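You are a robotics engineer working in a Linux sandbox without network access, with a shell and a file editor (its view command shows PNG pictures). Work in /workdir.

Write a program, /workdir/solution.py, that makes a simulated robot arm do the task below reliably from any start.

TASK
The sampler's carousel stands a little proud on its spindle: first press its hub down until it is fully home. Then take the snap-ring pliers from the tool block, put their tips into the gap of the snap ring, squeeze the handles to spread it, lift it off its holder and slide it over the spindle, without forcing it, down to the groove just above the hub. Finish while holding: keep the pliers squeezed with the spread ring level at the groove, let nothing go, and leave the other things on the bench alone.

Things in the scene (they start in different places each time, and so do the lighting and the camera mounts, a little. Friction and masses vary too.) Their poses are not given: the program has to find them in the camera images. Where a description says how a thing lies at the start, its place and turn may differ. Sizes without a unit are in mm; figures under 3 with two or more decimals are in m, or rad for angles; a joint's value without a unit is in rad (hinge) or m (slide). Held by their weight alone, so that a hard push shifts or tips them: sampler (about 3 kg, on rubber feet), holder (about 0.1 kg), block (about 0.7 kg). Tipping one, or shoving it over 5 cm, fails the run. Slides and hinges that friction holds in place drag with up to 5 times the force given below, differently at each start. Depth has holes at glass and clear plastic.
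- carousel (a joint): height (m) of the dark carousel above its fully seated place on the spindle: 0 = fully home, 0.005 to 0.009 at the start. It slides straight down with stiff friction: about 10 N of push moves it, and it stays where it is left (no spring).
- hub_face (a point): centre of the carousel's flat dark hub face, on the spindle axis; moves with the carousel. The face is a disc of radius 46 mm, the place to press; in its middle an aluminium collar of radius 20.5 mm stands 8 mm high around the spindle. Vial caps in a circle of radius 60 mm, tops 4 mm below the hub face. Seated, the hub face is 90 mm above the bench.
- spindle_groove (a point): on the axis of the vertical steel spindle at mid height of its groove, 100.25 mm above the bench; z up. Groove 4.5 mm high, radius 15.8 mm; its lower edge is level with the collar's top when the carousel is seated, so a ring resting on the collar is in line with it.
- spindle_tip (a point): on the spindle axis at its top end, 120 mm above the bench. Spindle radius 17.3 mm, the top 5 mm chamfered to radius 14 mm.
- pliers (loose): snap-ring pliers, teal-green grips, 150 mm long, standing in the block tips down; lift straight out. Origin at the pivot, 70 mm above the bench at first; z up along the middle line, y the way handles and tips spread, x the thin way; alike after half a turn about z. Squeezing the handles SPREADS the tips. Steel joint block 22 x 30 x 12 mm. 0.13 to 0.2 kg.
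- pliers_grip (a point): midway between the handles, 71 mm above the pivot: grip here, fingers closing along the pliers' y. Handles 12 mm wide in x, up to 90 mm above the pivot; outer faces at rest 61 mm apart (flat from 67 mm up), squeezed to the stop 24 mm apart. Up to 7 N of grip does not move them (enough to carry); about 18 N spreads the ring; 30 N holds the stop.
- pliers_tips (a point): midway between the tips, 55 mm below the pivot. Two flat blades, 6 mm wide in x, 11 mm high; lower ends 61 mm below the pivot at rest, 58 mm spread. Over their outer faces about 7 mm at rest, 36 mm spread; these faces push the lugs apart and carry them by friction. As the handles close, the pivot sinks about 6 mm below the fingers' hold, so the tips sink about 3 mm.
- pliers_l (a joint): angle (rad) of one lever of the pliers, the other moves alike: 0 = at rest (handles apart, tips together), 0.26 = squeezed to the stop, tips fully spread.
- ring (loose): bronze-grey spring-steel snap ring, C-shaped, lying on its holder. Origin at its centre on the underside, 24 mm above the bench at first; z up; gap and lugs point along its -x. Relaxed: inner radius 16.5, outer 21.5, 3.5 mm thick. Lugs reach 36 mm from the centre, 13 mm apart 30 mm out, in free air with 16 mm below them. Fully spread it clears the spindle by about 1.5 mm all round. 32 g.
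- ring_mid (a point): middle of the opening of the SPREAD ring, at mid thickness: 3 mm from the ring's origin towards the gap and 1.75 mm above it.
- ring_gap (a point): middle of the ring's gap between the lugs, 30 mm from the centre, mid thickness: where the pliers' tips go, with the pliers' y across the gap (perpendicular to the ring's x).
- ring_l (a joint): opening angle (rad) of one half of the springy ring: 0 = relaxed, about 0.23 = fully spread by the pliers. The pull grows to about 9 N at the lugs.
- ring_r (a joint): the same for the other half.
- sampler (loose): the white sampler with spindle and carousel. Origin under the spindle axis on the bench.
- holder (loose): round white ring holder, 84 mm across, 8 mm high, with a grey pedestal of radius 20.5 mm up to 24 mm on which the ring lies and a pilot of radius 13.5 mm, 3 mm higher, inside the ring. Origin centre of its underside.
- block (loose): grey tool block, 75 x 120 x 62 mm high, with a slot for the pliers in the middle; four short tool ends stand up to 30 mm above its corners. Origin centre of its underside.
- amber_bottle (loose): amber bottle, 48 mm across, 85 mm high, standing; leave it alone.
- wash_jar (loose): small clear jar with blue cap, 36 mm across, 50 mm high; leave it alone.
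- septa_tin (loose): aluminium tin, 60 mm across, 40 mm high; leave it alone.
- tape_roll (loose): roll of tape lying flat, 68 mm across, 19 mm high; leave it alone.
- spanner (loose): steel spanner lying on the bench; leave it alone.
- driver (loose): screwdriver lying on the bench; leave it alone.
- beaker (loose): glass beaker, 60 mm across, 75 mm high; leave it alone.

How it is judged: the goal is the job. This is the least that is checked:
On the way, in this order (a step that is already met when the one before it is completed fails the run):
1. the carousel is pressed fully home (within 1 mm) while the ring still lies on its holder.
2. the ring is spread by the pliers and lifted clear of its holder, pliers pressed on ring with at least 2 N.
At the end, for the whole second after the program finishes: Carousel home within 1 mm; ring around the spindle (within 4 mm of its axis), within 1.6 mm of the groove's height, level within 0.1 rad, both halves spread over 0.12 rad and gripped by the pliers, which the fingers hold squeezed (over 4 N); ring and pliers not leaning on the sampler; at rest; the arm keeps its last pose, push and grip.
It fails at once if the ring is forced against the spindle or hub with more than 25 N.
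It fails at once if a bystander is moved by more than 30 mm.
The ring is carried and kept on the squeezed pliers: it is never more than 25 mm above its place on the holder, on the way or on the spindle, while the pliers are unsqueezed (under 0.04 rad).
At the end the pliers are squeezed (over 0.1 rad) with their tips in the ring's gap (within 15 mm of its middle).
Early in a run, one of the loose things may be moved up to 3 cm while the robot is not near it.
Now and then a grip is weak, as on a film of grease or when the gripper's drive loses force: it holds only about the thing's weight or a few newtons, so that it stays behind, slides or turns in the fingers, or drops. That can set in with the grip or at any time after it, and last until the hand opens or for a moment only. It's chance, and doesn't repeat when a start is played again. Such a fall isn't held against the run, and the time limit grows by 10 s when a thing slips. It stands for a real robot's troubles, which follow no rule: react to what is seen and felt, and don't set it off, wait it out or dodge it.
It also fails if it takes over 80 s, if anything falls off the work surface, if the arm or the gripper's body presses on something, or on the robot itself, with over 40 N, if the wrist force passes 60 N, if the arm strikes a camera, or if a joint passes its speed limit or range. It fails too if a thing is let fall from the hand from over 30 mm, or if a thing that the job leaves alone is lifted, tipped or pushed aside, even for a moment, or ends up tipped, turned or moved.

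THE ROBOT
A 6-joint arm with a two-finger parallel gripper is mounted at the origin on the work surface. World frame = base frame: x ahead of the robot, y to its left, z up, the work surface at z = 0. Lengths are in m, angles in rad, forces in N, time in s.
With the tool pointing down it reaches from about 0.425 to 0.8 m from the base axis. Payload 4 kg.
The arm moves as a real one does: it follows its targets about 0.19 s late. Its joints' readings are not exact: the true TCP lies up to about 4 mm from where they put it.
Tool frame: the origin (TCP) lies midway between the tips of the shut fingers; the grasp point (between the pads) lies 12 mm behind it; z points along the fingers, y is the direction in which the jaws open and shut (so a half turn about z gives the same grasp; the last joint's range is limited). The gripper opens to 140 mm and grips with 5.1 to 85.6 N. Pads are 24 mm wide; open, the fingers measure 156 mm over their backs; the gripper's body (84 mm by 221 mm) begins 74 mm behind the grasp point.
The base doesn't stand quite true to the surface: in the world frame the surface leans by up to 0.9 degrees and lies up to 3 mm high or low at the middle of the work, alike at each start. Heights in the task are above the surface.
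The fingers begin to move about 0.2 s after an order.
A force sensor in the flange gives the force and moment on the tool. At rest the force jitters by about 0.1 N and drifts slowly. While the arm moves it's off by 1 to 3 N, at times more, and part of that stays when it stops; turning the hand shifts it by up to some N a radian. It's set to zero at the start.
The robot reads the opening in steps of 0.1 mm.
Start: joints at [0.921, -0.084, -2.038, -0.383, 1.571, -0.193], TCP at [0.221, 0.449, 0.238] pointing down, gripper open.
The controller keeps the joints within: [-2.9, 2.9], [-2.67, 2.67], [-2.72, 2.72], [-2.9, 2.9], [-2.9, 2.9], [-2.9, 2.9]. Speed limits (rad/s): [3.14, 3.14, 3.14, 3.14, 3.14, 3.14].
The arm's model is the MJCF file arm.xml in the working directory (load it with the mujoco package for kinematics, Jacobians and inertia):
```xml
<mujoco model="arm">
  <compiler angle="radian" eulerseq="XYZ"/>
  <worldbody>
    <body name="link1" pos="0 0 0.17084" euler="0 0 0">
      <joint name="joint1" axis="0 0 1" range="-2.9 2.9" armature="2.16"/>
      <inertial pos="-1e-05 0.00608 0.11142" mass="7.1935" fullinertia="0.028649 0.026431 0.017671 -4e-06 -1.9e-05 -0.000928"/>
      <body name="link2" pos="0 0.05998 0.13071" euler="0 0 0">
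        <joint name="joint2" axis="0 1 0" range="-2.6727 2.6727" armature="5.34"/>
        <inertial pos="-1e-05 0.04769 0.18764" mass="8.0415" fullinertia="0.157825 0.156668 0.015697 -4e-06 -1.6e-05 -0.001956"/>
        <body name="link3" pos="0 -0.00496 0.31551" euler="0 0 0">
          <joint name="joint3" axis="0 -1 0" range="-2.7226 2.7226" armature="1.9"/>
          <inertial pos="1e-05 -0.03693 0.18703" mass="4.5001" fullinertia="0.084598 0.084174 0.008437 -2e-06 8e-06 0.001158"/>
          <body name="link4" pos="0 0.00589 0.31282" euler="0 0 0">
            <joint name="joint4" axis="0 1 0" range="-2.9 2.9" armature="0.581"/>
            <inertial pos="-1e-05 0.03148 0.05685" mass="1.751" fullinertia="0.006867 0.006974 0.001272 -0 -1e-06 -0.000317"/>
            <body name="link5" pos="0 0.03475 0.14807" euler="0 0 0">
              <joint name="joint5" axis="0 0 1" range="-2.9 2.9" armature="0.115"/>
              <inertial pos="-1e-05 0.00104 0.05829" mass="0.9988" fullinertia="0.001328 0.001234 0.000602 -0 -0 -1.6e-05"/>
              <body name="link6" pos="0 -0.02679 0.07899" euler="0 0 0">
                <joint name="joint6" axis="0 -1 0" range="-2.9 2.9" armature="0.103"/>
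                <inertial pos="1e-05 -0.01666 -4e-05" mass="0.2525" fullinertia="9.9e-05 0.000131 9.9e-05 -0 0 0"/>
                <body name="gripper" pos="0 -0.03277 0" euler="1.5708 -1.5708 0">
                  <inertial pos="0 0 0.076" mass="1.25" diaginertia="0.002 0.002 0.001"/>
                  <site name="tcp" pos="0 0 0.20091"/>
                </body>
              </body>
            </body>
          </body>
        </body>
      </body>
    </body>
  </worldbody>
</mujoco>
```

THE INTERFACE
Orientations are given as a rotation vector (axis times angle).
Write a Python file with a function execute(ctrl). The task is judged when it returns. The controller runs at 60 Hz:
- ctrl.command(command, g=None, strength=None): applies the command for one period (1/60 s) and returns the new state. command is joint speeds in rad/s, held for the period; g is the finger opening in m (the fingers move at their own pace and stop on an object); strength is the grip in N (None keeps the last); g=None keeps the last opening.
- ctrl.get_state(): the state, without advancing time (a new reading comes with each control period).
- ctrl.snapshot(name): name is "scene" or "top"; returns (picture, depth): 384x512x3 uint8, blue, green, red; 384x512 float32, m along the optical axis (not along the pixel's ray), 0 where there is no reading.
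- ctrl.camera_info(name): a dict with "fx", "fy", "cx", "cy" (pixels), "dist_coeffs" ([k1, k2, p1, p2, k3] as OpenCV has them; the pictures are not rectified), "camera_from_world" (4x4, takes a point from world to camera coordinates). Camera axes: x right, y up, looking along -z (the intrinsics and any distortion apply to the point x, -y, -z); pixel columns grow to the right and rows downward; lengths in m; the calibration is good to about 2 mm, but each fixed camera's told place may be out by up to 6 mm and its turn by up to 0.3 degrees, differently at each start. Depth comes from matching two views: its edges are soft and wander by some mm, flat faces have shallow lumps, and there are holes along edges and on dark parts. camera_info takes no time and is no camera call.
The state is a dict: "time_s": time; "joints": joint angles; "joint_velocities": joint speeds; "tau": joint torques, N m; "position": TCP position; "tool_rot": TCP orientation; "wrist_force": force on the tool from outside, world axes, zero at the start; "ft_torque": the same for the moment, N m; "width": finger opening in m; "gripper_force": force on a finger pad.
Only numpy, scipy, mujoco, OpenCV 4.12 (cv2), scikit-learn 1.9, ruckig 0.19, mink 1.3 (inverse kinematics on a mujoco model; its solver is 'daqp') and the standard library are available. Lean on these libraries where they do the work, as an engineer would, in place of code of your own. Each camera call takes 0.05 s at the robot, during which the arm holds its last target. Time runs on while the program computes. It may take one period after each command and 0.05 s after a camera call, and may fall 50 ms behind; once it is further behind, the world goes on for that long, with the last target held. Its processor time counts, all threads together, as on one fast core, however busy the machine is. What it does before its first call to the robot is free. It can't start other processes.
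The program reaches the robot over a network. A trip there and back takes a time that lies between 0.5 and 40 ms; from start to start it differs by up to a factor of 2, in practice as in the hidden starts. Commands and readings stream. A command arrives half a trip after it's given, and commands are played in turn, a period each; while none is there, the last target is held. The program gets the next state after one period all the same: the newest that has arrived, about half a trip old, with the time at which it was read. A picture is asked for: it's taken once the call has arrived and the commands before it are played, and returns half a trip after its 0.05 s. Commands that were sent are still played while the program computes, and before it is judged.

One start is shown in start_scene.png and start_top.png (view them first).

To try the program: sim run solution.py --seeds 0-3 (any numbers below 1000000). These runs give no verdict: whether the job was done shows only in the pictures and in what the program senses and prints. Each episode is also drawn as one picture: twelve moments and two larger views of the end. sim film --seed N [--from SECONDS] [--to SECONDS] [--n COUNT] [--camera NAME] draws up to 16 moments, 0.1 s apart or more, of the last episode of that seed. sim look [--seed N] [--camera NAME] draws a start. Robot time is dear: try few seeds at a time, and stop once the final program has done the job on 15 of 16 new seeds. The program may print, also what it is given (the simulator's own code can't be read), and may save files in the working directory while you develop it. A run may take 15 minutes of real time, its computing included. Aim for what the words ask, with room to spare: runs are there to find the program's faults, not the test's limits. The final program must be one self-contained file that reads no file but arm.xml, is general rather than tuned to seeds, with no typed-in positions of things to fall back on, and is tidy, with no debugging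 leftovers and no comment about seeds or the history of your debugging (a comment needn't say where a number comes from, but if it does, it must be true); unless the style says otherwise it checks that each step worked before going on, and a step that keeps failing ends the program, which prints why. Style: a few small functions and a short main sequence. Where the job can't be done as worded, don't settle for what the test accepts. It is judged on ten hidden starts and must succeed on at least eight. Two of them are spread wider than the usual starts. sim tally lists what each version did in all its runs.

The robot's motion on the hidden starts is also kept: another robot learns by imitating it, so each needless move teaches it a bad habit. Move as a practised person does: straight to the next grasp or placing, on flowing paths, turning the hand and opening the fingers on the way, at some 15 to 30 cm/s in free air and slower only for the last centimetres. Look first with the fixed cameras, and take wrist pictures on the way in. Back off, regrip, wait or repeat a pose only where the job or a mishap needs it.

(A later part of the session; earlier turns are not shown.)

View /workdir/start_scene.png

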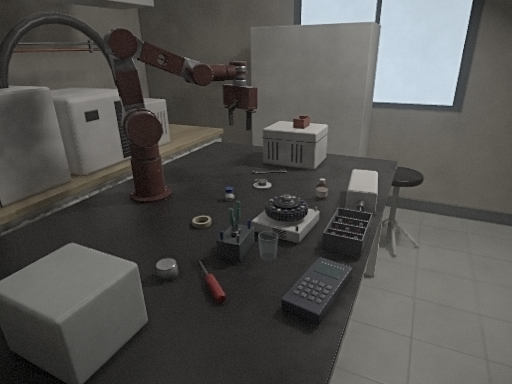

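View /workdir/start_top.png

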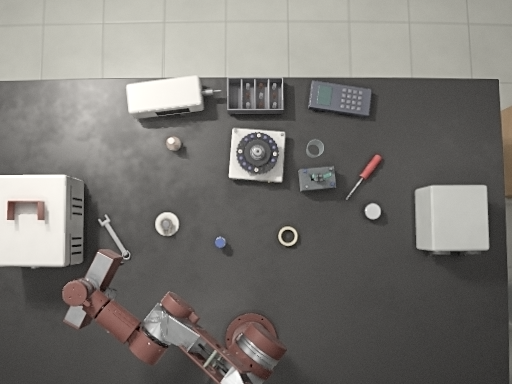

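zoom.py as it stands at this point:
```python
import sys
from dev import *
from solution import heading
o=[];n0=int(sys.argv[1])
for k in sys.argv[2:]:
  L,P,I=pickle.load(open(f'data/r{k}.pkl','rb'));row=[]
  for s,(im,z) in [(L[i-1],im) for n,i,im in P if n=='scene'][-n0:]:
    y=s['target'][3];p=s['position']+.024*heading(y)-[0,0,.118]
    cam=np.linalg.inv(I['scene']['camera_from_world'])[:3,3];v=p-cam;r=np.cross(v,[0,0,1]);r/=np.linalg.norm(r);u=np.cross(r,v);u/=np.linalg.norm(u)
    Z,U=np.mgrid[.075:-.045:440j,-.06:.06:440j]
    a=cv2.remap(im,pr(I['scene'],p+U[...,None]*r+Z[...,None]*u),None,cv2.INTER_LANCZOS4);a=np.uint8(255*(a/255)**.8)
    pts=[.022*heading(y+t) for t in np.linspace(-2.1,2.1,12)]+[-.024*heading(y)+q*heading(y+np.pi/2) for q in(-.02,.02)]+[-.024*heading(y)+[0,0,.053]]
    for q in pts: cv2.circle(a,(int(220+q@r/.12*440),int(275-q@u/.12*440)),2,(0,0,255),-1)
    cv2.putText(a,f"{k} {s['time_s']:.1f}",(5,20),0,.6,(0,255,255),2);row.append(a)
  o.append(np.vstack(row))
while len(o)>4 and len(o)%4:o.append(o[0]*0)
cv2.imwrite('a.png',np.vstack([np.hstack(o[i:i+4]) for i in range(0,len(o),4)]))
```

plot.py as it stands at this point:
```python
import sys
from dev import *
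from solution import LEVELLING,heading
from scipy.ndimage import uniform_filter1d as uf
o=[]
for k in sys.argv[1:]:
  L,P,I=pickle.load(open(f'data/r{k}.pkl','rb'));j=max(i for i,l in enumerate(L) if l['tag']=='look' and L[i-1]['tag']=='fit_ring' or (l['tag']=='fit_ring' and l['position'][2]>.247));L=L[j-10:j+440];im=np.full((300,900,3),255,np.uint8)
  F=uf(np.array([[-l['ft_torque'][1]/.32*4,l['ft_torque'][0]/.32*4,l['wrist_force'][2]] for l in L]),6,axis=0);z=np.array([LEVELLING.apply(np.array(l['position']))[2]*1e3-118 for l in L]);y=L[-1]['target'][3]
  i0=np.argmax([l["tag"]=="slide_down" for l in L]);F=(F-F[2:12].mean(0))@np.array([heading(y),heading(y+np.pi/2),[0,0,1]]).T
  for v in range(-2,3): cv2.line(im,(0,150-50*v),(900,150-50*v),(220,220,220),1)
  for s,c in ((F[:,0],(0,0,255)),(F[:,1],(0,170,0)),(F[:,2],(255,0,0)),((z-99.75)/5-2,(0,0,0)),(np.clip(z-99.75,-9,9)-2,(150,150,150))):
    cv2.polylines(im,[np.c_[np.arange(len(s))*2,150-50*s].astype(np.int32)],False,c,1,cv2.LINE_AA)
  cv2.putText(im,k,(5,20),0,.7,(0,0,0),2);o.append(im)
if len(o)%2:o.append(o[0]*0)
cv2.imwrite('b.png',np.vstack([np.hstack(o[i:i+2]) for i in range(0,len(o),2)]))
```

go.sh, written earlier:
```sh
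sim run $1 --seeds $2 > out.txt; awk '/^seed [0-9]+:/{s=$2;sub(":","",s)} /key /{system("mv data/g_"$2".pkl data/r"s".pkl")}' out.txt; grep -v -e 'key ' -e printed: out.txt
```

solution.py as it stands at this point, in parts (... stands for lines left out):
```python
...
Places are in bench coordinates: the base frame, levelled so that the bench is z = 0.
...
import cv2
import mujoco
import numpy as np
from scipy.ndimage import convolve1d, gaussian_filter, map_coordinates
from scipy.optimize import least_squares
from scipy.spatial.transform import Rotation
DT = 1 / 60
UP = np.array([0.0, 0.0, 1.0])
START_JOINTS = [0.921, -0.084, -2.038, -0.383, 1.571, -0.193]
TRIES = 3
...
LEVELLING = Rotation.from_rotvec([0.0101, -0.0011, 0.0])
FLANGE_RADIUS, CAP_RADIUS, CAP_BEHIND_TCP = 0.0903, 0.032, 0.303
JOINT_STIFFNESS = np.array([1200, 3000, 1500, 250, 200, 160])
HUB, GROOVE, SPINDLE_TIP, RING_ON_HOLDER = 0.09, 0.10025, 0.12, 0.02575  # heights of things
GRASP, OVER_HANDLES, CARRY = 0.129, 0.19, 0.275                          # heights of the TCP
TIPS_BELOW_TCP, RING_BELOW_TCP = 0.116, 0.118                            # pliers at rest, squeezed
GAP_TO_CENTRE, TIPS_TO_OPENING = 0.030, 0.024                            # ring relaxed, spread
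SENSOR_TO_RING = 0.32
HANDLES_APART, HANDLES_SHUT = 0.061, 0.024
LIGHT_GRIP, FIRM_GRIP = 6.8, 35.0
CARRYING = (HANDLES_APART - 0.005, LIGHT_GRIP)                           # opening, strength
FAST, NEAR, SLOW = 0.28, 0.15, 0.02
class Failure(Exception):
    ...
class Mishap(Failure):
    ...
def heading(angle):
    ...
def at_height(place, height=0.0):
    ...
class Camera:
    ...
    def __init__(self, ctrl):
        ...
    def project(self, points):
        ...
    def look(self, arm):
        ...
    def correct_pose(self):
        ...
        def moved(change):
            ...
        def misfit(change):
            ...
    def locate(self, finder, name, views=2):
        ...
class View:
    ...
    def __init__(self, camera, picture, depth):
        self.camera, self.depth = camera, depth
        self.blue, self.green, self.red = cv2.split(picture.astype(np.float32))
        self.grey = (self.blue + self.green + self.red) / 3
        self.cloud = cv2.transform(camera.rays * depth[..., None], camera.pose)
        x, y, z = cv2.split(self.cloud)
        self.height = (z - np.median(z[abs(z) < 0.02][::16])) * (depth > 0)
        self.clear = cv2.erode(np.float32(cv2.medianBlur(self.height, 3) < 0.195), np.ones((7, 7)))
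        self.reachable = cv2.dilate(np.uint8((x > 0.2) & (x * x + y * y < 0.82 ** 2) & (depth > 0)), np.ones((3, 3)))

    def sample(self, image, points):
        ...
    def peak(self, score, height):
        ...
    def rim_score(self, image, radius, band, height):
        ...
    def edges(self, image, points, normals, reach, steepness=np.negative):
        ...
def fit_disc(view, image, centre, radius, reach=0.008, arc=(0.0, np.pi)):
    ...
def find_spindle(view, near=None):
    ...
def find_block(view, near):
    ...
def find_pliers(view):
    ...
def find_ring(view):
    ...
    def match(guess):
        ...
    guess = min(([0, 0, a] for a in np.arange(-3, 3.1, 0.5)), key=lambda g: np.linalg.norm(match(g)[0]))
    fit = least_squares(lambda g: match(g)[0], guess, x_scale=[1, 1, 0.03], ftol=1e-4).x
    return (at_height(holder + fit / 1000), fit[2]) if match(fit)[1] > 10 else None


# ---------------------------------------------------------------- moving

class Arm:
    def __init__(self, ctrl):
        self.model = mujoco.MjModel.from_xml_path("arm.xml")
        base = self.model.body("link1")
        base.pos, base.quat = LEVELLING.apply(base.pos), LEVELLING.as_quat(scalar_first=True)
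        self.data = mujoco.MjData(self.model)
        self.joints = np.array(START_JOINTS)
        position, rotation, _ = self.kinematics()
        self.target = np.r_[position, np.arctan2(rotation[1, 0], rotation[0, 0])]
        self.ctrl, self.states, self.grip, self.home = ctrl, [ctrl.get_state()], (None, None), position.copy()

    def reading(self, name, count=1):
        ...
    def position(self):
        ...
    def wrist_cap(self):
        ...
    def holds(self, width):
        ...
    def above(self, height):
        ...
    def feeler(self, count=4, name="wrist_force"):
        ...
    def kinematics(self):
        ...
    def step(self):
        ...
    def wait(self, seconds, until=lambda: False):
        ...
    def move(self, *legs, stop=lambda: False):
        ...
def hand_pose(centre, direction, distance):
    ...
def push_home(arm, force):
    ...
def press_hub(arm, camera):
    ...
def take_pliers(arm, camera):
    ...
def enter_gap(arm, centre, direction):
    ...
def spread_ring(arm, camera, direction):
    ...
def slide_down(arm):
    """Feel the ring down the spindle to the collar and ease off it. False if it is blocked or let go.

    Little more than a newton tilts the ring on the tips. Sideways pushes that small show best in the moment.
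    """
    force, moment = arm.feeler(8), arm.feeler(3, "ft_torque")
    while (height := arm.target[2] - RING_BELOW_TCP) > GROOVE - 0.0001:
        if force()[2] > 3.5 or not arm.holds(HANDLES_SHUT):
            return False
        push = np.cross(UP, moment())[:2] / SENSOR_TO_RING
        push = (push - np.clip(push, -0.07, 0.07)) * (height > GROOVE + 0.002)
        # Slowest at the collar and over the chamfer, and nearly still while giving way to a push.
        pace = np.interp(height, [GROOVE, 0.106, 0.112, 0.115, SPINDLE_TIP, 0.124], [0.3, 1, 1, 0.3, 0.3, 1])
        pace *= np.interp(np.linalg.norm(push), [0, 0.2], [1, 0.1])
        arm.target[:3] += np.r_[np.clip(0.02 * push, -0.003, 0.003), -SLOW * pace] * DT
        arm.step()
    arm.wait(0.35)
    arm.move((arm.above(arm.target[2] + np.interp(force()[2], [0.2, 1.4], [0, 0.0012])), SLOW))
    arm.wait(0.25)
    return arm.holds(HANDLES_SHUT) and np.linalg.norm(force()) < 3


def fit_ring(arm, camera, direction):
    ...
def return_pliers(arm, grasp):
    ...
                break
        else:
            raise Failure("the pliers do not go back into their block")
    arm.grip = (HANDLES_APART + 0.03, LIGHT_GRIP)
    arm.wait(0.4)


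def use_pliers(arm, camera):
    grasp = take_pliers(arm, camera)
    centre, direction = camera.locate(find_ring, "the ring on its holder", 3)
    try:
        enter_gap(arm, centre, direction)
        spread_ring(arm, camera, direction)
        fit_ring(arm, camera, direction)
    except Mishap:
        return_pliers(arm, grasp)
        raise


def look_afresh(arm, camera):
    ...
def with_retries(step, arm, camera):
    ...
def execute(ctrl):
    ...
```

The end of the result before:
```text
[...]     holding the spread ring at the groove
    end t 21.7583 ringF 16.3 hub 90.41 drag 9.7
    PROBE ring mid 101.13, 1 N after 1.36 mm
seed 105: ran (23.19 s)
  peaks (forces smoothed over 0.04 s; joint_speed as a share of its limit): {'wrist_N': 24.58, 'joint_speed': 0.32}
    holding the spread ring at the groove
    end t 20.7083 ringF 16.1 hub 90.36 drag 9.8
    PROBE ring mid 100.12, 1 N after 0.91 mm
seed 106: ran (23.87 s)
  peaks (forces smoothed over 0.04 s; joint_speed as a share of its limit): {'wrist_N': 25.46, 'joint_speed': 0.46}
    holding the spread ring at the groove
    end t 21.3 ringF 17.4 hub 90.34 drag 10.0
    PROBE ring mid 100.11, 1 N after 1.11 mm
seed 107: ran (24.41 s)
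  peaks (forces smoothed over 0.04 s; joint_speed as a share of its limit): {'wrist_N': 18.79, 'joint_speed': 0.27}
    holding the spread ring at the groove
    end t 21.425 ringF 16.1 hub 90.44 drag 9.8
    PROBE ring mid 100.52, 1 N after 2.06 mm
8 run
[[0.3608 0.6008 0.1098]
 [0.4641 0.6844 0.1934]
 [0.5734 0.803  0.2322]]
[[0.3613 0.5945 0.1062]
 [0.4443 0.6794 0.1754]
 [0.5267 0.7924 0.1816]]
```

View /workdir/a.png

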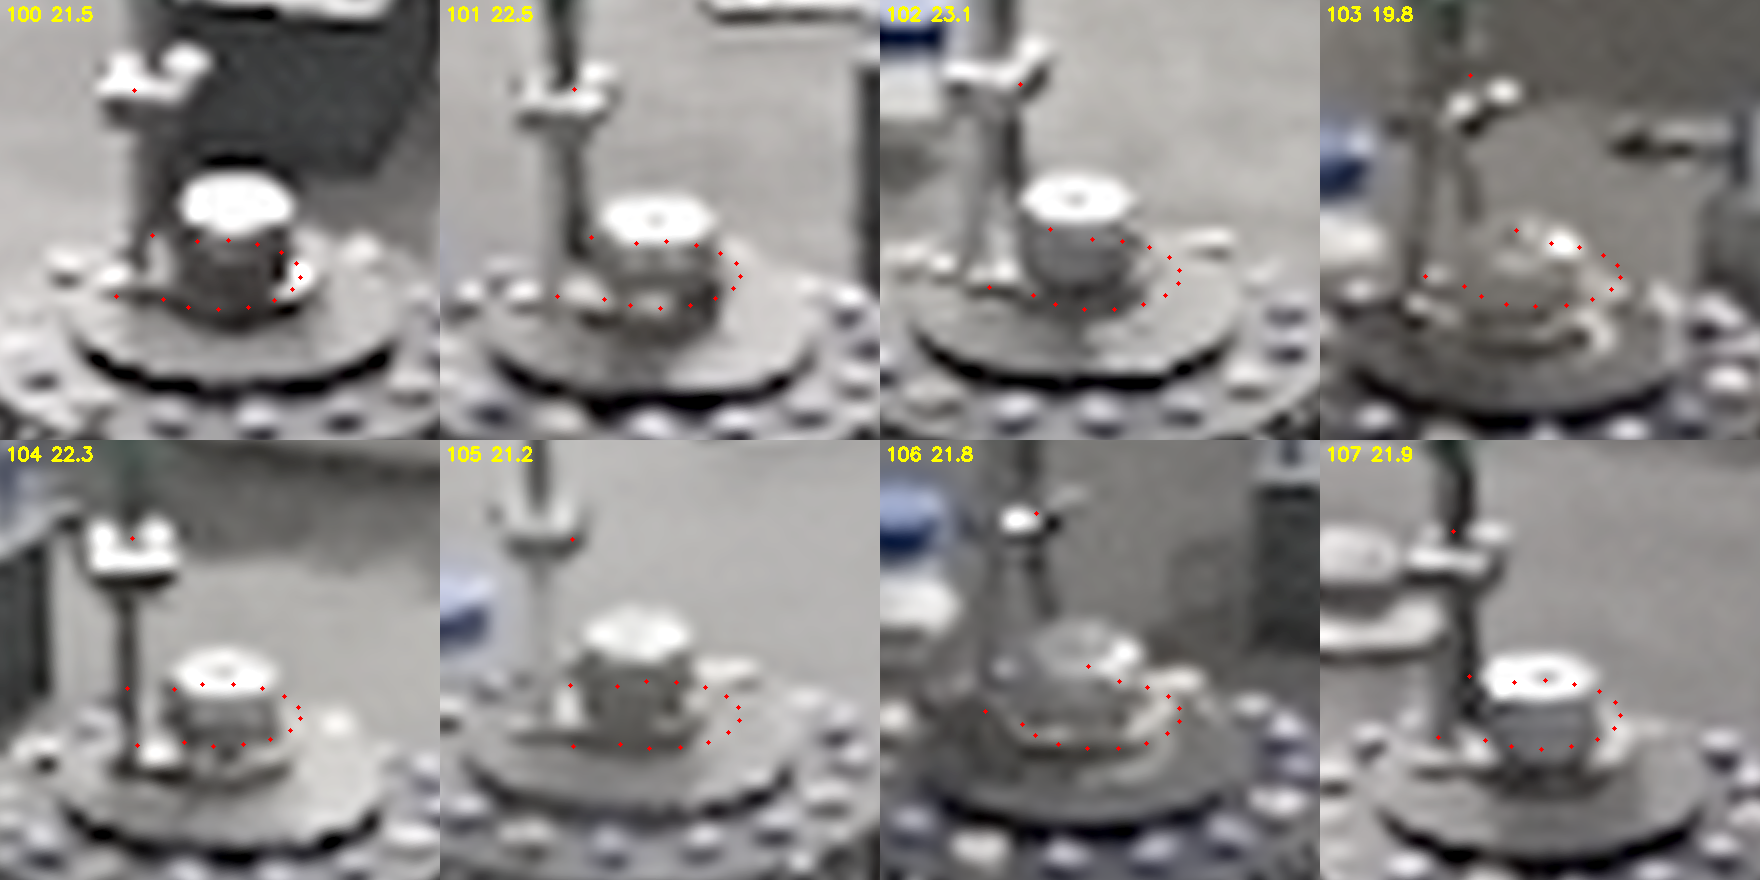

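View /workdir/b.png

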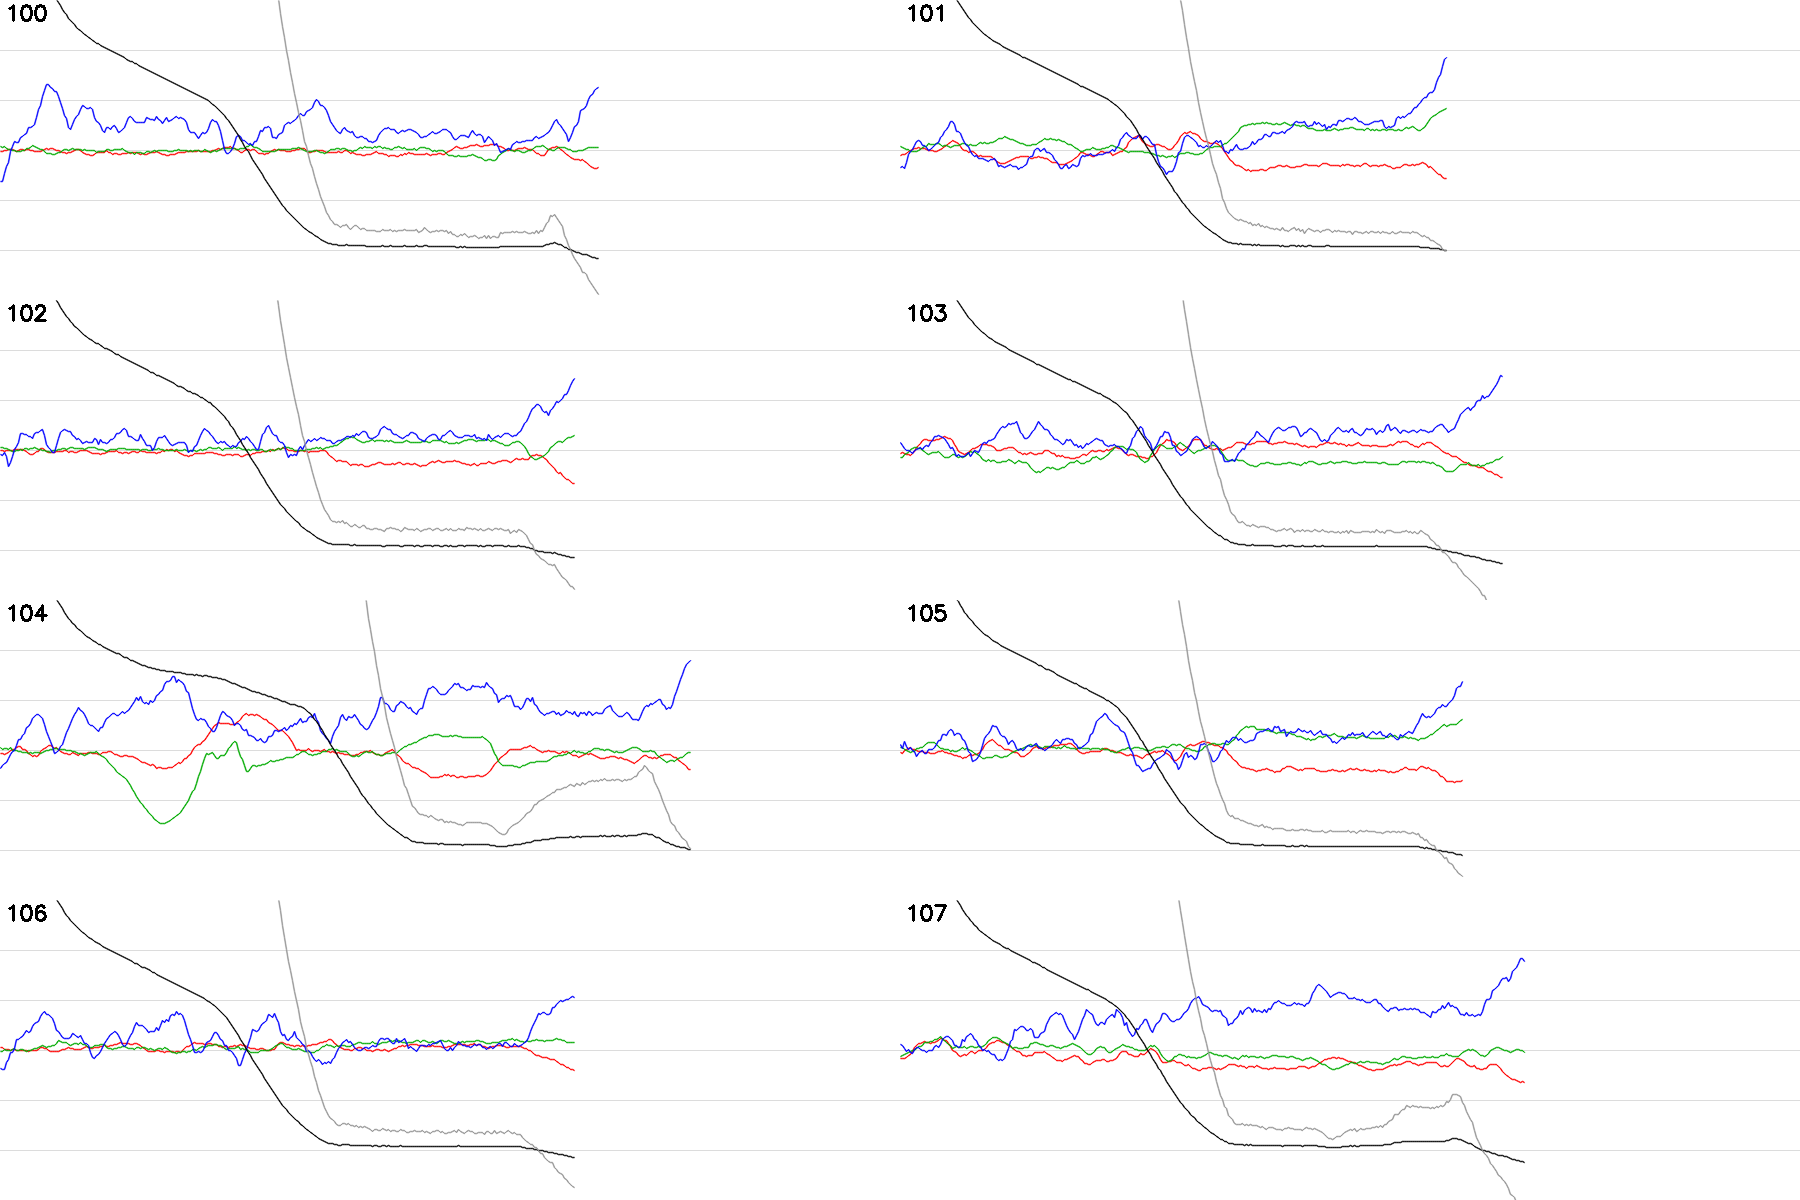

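```bash
cd /workdir; python - <<'E'
s=open('solution.py').read()
def rep(a,b):
    global s
    assert a in s,a
    s=s.replace(a,b)
rep("[0.2, 1.4], [0, 0.0012]","[0.5, 1.5], [0.0005, 0.0012]")
rep("self.ctrl, self.states, self.grip, self.home = ctrl, [ctrl.get_state()], (None, None), position.copy()","self.home = position.copy()\n        self.ctrl, self.states, self.grip = ctrl, [ctrl.get_state()], (None, None)")
rep("class Arm:\n",'class Arm:\n    """Follows a target pose and a grip (opening, strength), and keeps the readings."""\n\n')
rep("        self.clear = cv2","        # 1 wherever the arm is not in the way\n        self.clear = cv2")
rep("def use_pliers(arm, camera):\n",'def use_pliers(arm, camera):\n    """Everything from the grasp to the groove. After a mishap the pliers go back, to be gripped anew."""\n')
open('solution.py','w').write(s)
E
awk 'length>120' solution.py; wc -l solution.py; sed -n '/- the job/,$p' solution.py
bash go.sh t.py 200-207 | grep -v drawn; S="200 201 202 203 204 205 206 207"; python zoom.py 1 $S; python plot.py $S
```

View /workdir/a.png

View /workdir/b.png

```text
        slope = steepness(np.gradient(self.sample(image, points[:, None] + normals[:, None] * offsets[:, None]), axis=1))
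    if not arm.move((at_height(gap, root[2]), 2 * SLOW), (gap, SLOW), stop=lambda: arm.reading("wrist_force", 6)[2] > 3):
            arm.move((arm.above(height), NEAR), (at_height(slot, height), FAST), (at_height(slot, OVER_HANDLES + 0.025), NEAR))
500 solution.py
# ---------------------------------------------------------------- the job

def hand_pose(centre, direction, distance):
    """The hand's place and yaw with the pliers' tips at a distance short of the ring's centre."""
    return np.r_[centre - distance * heading(direction), (direction + np.pi / 2) % np.pi - np.pi / 2]


def push_home(arm, force):
    """Push straight down until the hub is at its seated height and the force has climbed past its drag."""
    place, jacobian = arm.target[:2].copy(), arm.kinematics()[2][:3]
    give = (jacobian / JOINT_STIFFNESS) @ jacobian[2]  # the way the arm yields to a vertical force
    drag = 0.0
    for _ in range(round(15 / DT)):
        push, proud = force()[2], arm.position[2] - HUB
        if proud > 0.002:
            drag = max(drag, push)
        elif push > min(drag + 5, 52) and proud < 0.0012:
            return True
        if np.linalg.norm(force()) > 55 or proud < -0.003:
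            break
        arm.target[:2] = place - give[:2] / give[2] * max(arm.position[2] - arm.target[2] - 0.002, 0)
        arm.target[2] -= np.interp(push, [11, 20], [0.013 if proud > 0.004 else 0.005, 0.0025]) * DT
        arm.step()
    return False


def press_hub(arm, camera):
    """Seat the carousel with a fingertip on each side of the spindle."""
    spindle = camera.locate(find_spindle, "the carousel")
    yaw = np.arctan2(spindle[1], spindle[0]) + 1.4  # in line with the arm, the hand leaves the rim in sight
    arm.grip = (0.062, FIRM_GRIP)
    arm.move((np.r_[spindle[:2], OVER_HANDLES, yaw], FAST), (np.r_[spindle[:2], SPINDLE_TIP + 0.012, yaw], NEAR))
    arm.wait(0.1)
    camera.look(arm)
    hub = np.r_[camera.locate(lambda view: find_spindle(view, spindle), "the carousel under the hand"), yaw]
    force = arm.feeler(2)
    seated = arm.move((at_height(hub, HUB + 0.026), NEAR), (at_height(hub, HUB + 0.0105), NEAR / 2),
                      stop=lambda: force()[2] > 8) and push_home(arm, force)
    arm.target[:3] = arm.position + 0.002 * UP
    if not seated:
        raise Mishap("the carousel did not go home")


def take_pliers(arm, camera):
    """Grip the handles too lightly to move them. Returns the grasp pose."""
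    grasp = camera.locate(find_pliers, "the pliers in their block")
    arm.grip = (HANDLES_APART + 0.03, LIGHT_GRIP)
    arm.move((arm.above(max(arm.target[2], OVER_HANDLES - 0.015)), FAST),
             (at_height(grasp, OVER_HANDLES), FAST), (grasp, NEAR))
    arm.grip = CARRYING
    arm.wait(0.3)
    camera.look(arm)
    arm.wait(0.5, until=lambda: arm.reading("gripper_force", 3) > 0.9 * LIGHT_GRIP)
    return grasp


def enter_gap(arm, centre, direction):
    """Carry the pliers to the ring and bring their tips between its lugs.

    The lugs narrow outwards, so the tips come down at their root, just above the pedestal, and slide out.
    """
    gap = at_height(hand_pose(centre, direction, GAP_TO_CENTRE), RING_ON_HOLDER + TIPS_BELOW_TCP)
    root = at_height(hand_pose(centre, direction, GAP_TO_CENTRE - 0.007), gap[2] + 0.0035)
    if not arm.move((arm.above(GRASP + 0.006), SLOW), (arm.above(OVER_HANDLES), NEAR), (arm.above(CARRY), FAST),
                    (at_height(root, CARRY), FAST), (at_height(root, root[2] + 0.015), FAST), (root, 2 * SLOW),
                    stop=lambda: not arm.holds(HANDLES_APART)):
        raise Mishap("the pliers are not in the hand")
    if not arm.move((at_height(gap, root[2]), 2 * SLOW), (gap, SLOW), stop=lambda: arm.reading("wrist_force", 6)[2] > 3):
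        raise Mishap("the pliers' tips did not go into the gap")


def spread_ring(arm, camera, direction):
    """Squeeze to the stop while the hand makes up for the tips sinking and drawing the ring in."""
    start, follow = arm.target, np.r_[0.0015 * heading(direction) + (RING_BELOW_TCP - TIPS_BELOW_TCP) * UP, 0]
    first = len(arm.states)
    for share in np.linspace(0, 1, 45):
        arm.grip = (np.interp(share, [0, 1], [CARRYING[0], HANDLES_SHUT - 0.008]), FIRM_GRIP)
        arm.target = start + min(2 * share, 1) * follow
        arm.step()
    camera.look(arm)
    arm.wait(0.5, until=lambda: arm.reading("gripper_force", 3) > 0.9 * FIRM_GRIP)
    if not arm.holds(HANDLES_SHUT):
        raise Mishap("the handles did not close to their stop")
    # Near the stop the pliers alone resist with about 11 N, with the ring on them with about 16 N.
    if not any(s["gripper_force"] > 13.5 for s in arm.states[first:] if 0.026 < s["width"] < 0.038):
        raise Mishap("the pliers did not catch the ring")


def slide_down(arm):
    """Feel the ring down the spindle to the collar and ease off it. False if it is blocked or let go.

    Little more than a newton tilts the ring on the tips. Sideways pushes that small show best in the moment.
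    """
    force, moment = arm.feeler(8), arm.feeler(3, "ft_torque")
    while (height := arm.target[2] - RING_BELOW_TCP) > GROOVE - 0.0001:
        if force()[2] > 3.5 or not arm.holds(HANDLES_SHUT):
            return False
        push = np.cross(UP, moment())[:2] / SENSOR_TO_RING
        push = (push - np.clip(push, -0.07, 0.07)) * (height > GROOVE + 0.002)
        # Slowest at the collar and over the chamfer, and nearly still while giving way to a push.
        pace = np.interp(height, [GROOVE, 0.106, 0.112, 0.115, SPINDLE_TIP, 0.124], [0.3, 1, 1, 0.3, 0.3, 1])
        pace *= np.interp(np.linalg.norm(push), [0, 0.2], [1, 0.1])
        arm.target[:3] += np.r_[np.clip(0.02 * push, -0.003, 0.003), -SLOW * pace] * DT
        arm.step()
    arm.wait(0.35)
    arm.move((arm.above(arm.target[2] + np.interp(force()[2], [0.5, 1.5], [0.0005, 0.0012])), SLOW))
    arm.wait(0.25)
    return arm.holds(HANDLES_SHUT) and np.linalg.norm(force()) < 3


def fit_ring(arm, camera, direction):
    """Carry the spread ring to the spindle and slide it down to the groove."""
    for _ in range(TRIES):
        over = hand_pose(camera.locate(find_spindle, "the carousel"), direction, TIPS_TO_OPENING)
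        if arm.move((arm.above(arm.target[2] + 0.005), SLOW), (arm.above(CARRY), FAST), (at_height(over, CARRY), FAST),
                    (at_height(over, SPINDLE_TIP + RING_BELOW_TCP + 0.007), NEAR / 2),
                    stop=lambda: not arm.holds(HANDLES_SHUT)):
            arm.wait(0.1)
            camera.look(arm)
            if find_ring(camera.views[-1]):
                raise Mishap("the ring stayed on its holder")
            if slide_down(arm):
                return
        if not arm.holds(HANDLES_SHUT):
            raise Mishap("the grip gave way under the spread ring")
        print("the ring caught on the spindle")
        look_afresh(arm, camera)
    raise Failure("the ring does not go over the spindle")


def return_pliers(arm, grasp):
    """Stand the pliers, if still held, back in their block, feeling for the slot, and open the hand."""
    arm.grip = CARRYING
    arm.wait(0.6)
    if arm.holds(HANDLES_APART):
        for shift in (0, 0.006, -0.006, 0.012, -0.012):
            slot = grasp + np.r_[shift * heading(grasp[3]), 0]
            height = OVER_HANDLES + 0.025 if shift else CARRY
            arm.move((arm.above(height), NEAR), (at_height(slot, height), FAST), (at_height(slot, OVER_HANDLES + 0.025), NEAR))
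            force = arm.feeler()
            arm.move((slot, 2 * SLOW), stop=lambda: force()[2] > 4)
            if arm.position[2] < GRASP + 0.03:
                break
        else:
            raise Failure("the pliers do not go back into their block")
    arm.grip = (HANDLES_APART + 0.03, LIGHT_GRIP)
    arm.wait(0.4)


def use_pliers(arm, camera):
    """Everything from the grasp to the groove. After a mishap the pliers go back, to be gripped anew."""
    grasp = take_pliers(arm, camera)
    centre, direction = camera.locate(find_ring, "the ring on its holder", 3)
    try:
        enter_gap(arm, centre, direction)
        spread_ring(arm, camera, direction)
        fit_ring(arm, camera, direction)
    except Mishap:
        return_pliers(arm, grasp)
        raise


def look_afresh(arm, camera):
    """Swing the arm out of the camera's way, to the nearer side, and replace the views by a new one."""
    aside = np.r_[arm.home[0], np.copysign(arm.home[1], arm.target[1]), CARRY, arm.target[3]]
    arm.move((arm.above(CARRY), NEAR), (aside, FAST))
    arm.wait(0.3)
    camera.look(arm)
    del camera.views[:-1]


def with_retries(step, arm, camera):
    for _ in range(TRIES - 1):
        try:
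            return step(arm, camera)
        except Mishap as mishap:
            print(f"{mishap}: trying again")
            look_afresh(arm, camera)
    step(arm, camera)


def execute(ctrl):
    camera, arm = Camera(ctrl), Arm(ctrl)
    try:
        camera.look(arm)
        with_retries(press_hub, arm, camera)
        with_retries(use_pliers, arm, camera)
        print("holding the spread ring at the groove")
    except Failure as failure:
        print(f"stopped: {failure}")
seed 200: ran (23.97 s)
  peaks (forces smoothed over 0.04 s; joint_speed as a share of its limit): {'wrist_N': 20.68, 'joint_speed': 0.55}
    holding the spread ring at the groove
    end t 20.9917 ringF 16.0 hub 90.42 drag 9.4
    PROBE ring mid 100.73, 1 N after 2.14 mm
seed 201: ran (22.87 s)
  peaks (forces smoothed over 0.04 s; joint_speed as a share of its limit): {'wrist_N': 23.62, 'joint_speed': 0.61}
    holding the spread ring at the groove
    end t 19.95 ringF 16.1 hub 90.37 drag 9.9
    PROBE ring mid 100.54, 1 N after 1.95 mm
seed 202: ran (23.27 s)
  peaks (forces smoothed over 0.04 s; joint_speed as a share of its limit): {'wrist_N': 27.9, 'joint_speed': 0.3}
    holding the spread ring at the groove
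    end t 20.4417 ringF 16.2 hub 90.33 drag 9.8
    PROBE ring mid 100.52, 1 N after 1.72 mm
seed 203: ran (25.44 s)
  peaks (forces smoothed over 0.04 s; joint_speed as a share of its limit): {'wrist_N': 25.99, 'joint_speed': 0.45}
    holding the spread ring at the groove
    end t 22.6583 ringF 16.6 hub 90.30 drag 9.2
    PROBE ring mid 101.20, 1 N after 1.38 mm
seed 204: ran (23.41 s)
  peaks (forces smoothed over 0.04 s; joint_speed as a share of its limit): {'wrist_N': 18.2, 'joint_speed': 0.52}
    holding the spread ring at the groove
    end t 20.625 ringF 15.9 hub 90.40 drag 10.2
    PROBE ring mid 100.27, 1 N after 1.03 mm
seed 205: ran (24.39 s)
  peaks (forces smoothed over 0.04 s; joint_speed as a share of its limit): {'wrist_N': 21.43, 'joint_speed': 0.59}
    holding the spread ring at the groove
    end t 21.5917 ringF 16.0 hub 90.43 drag 10.1
    PROBE ring mid 100.92, 1 N after 1.49 mm
seed 206: ran (24.79 s)
  peaks (forces smoothed over 0.04 s; joint_speed as a share of its limit): {'wrist_N': 22.6, 'joint_speed': 0.27}
    holding the spread ring at the groove
    end t 22.025 ringF 16.1 hub 90.43 drag 9.7
    PROBE ring mid 100.44, 1 N after 1.34 mm
seed 207: ran (23.52 s, 0.05 s of it while the program computed)
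  peaks (forces smoothed over 0.04 s; joint_speed as a share of its limit): {'wrist_N': 20.58, 'joint_speed': 0.3}
    holding the spread ring at the groove
    end t 20.75 ringF 16.0 hub 90.45 drag 9.0
    PROBE ring mid 100.37, 1 N after 1.12 mm
8 run
```

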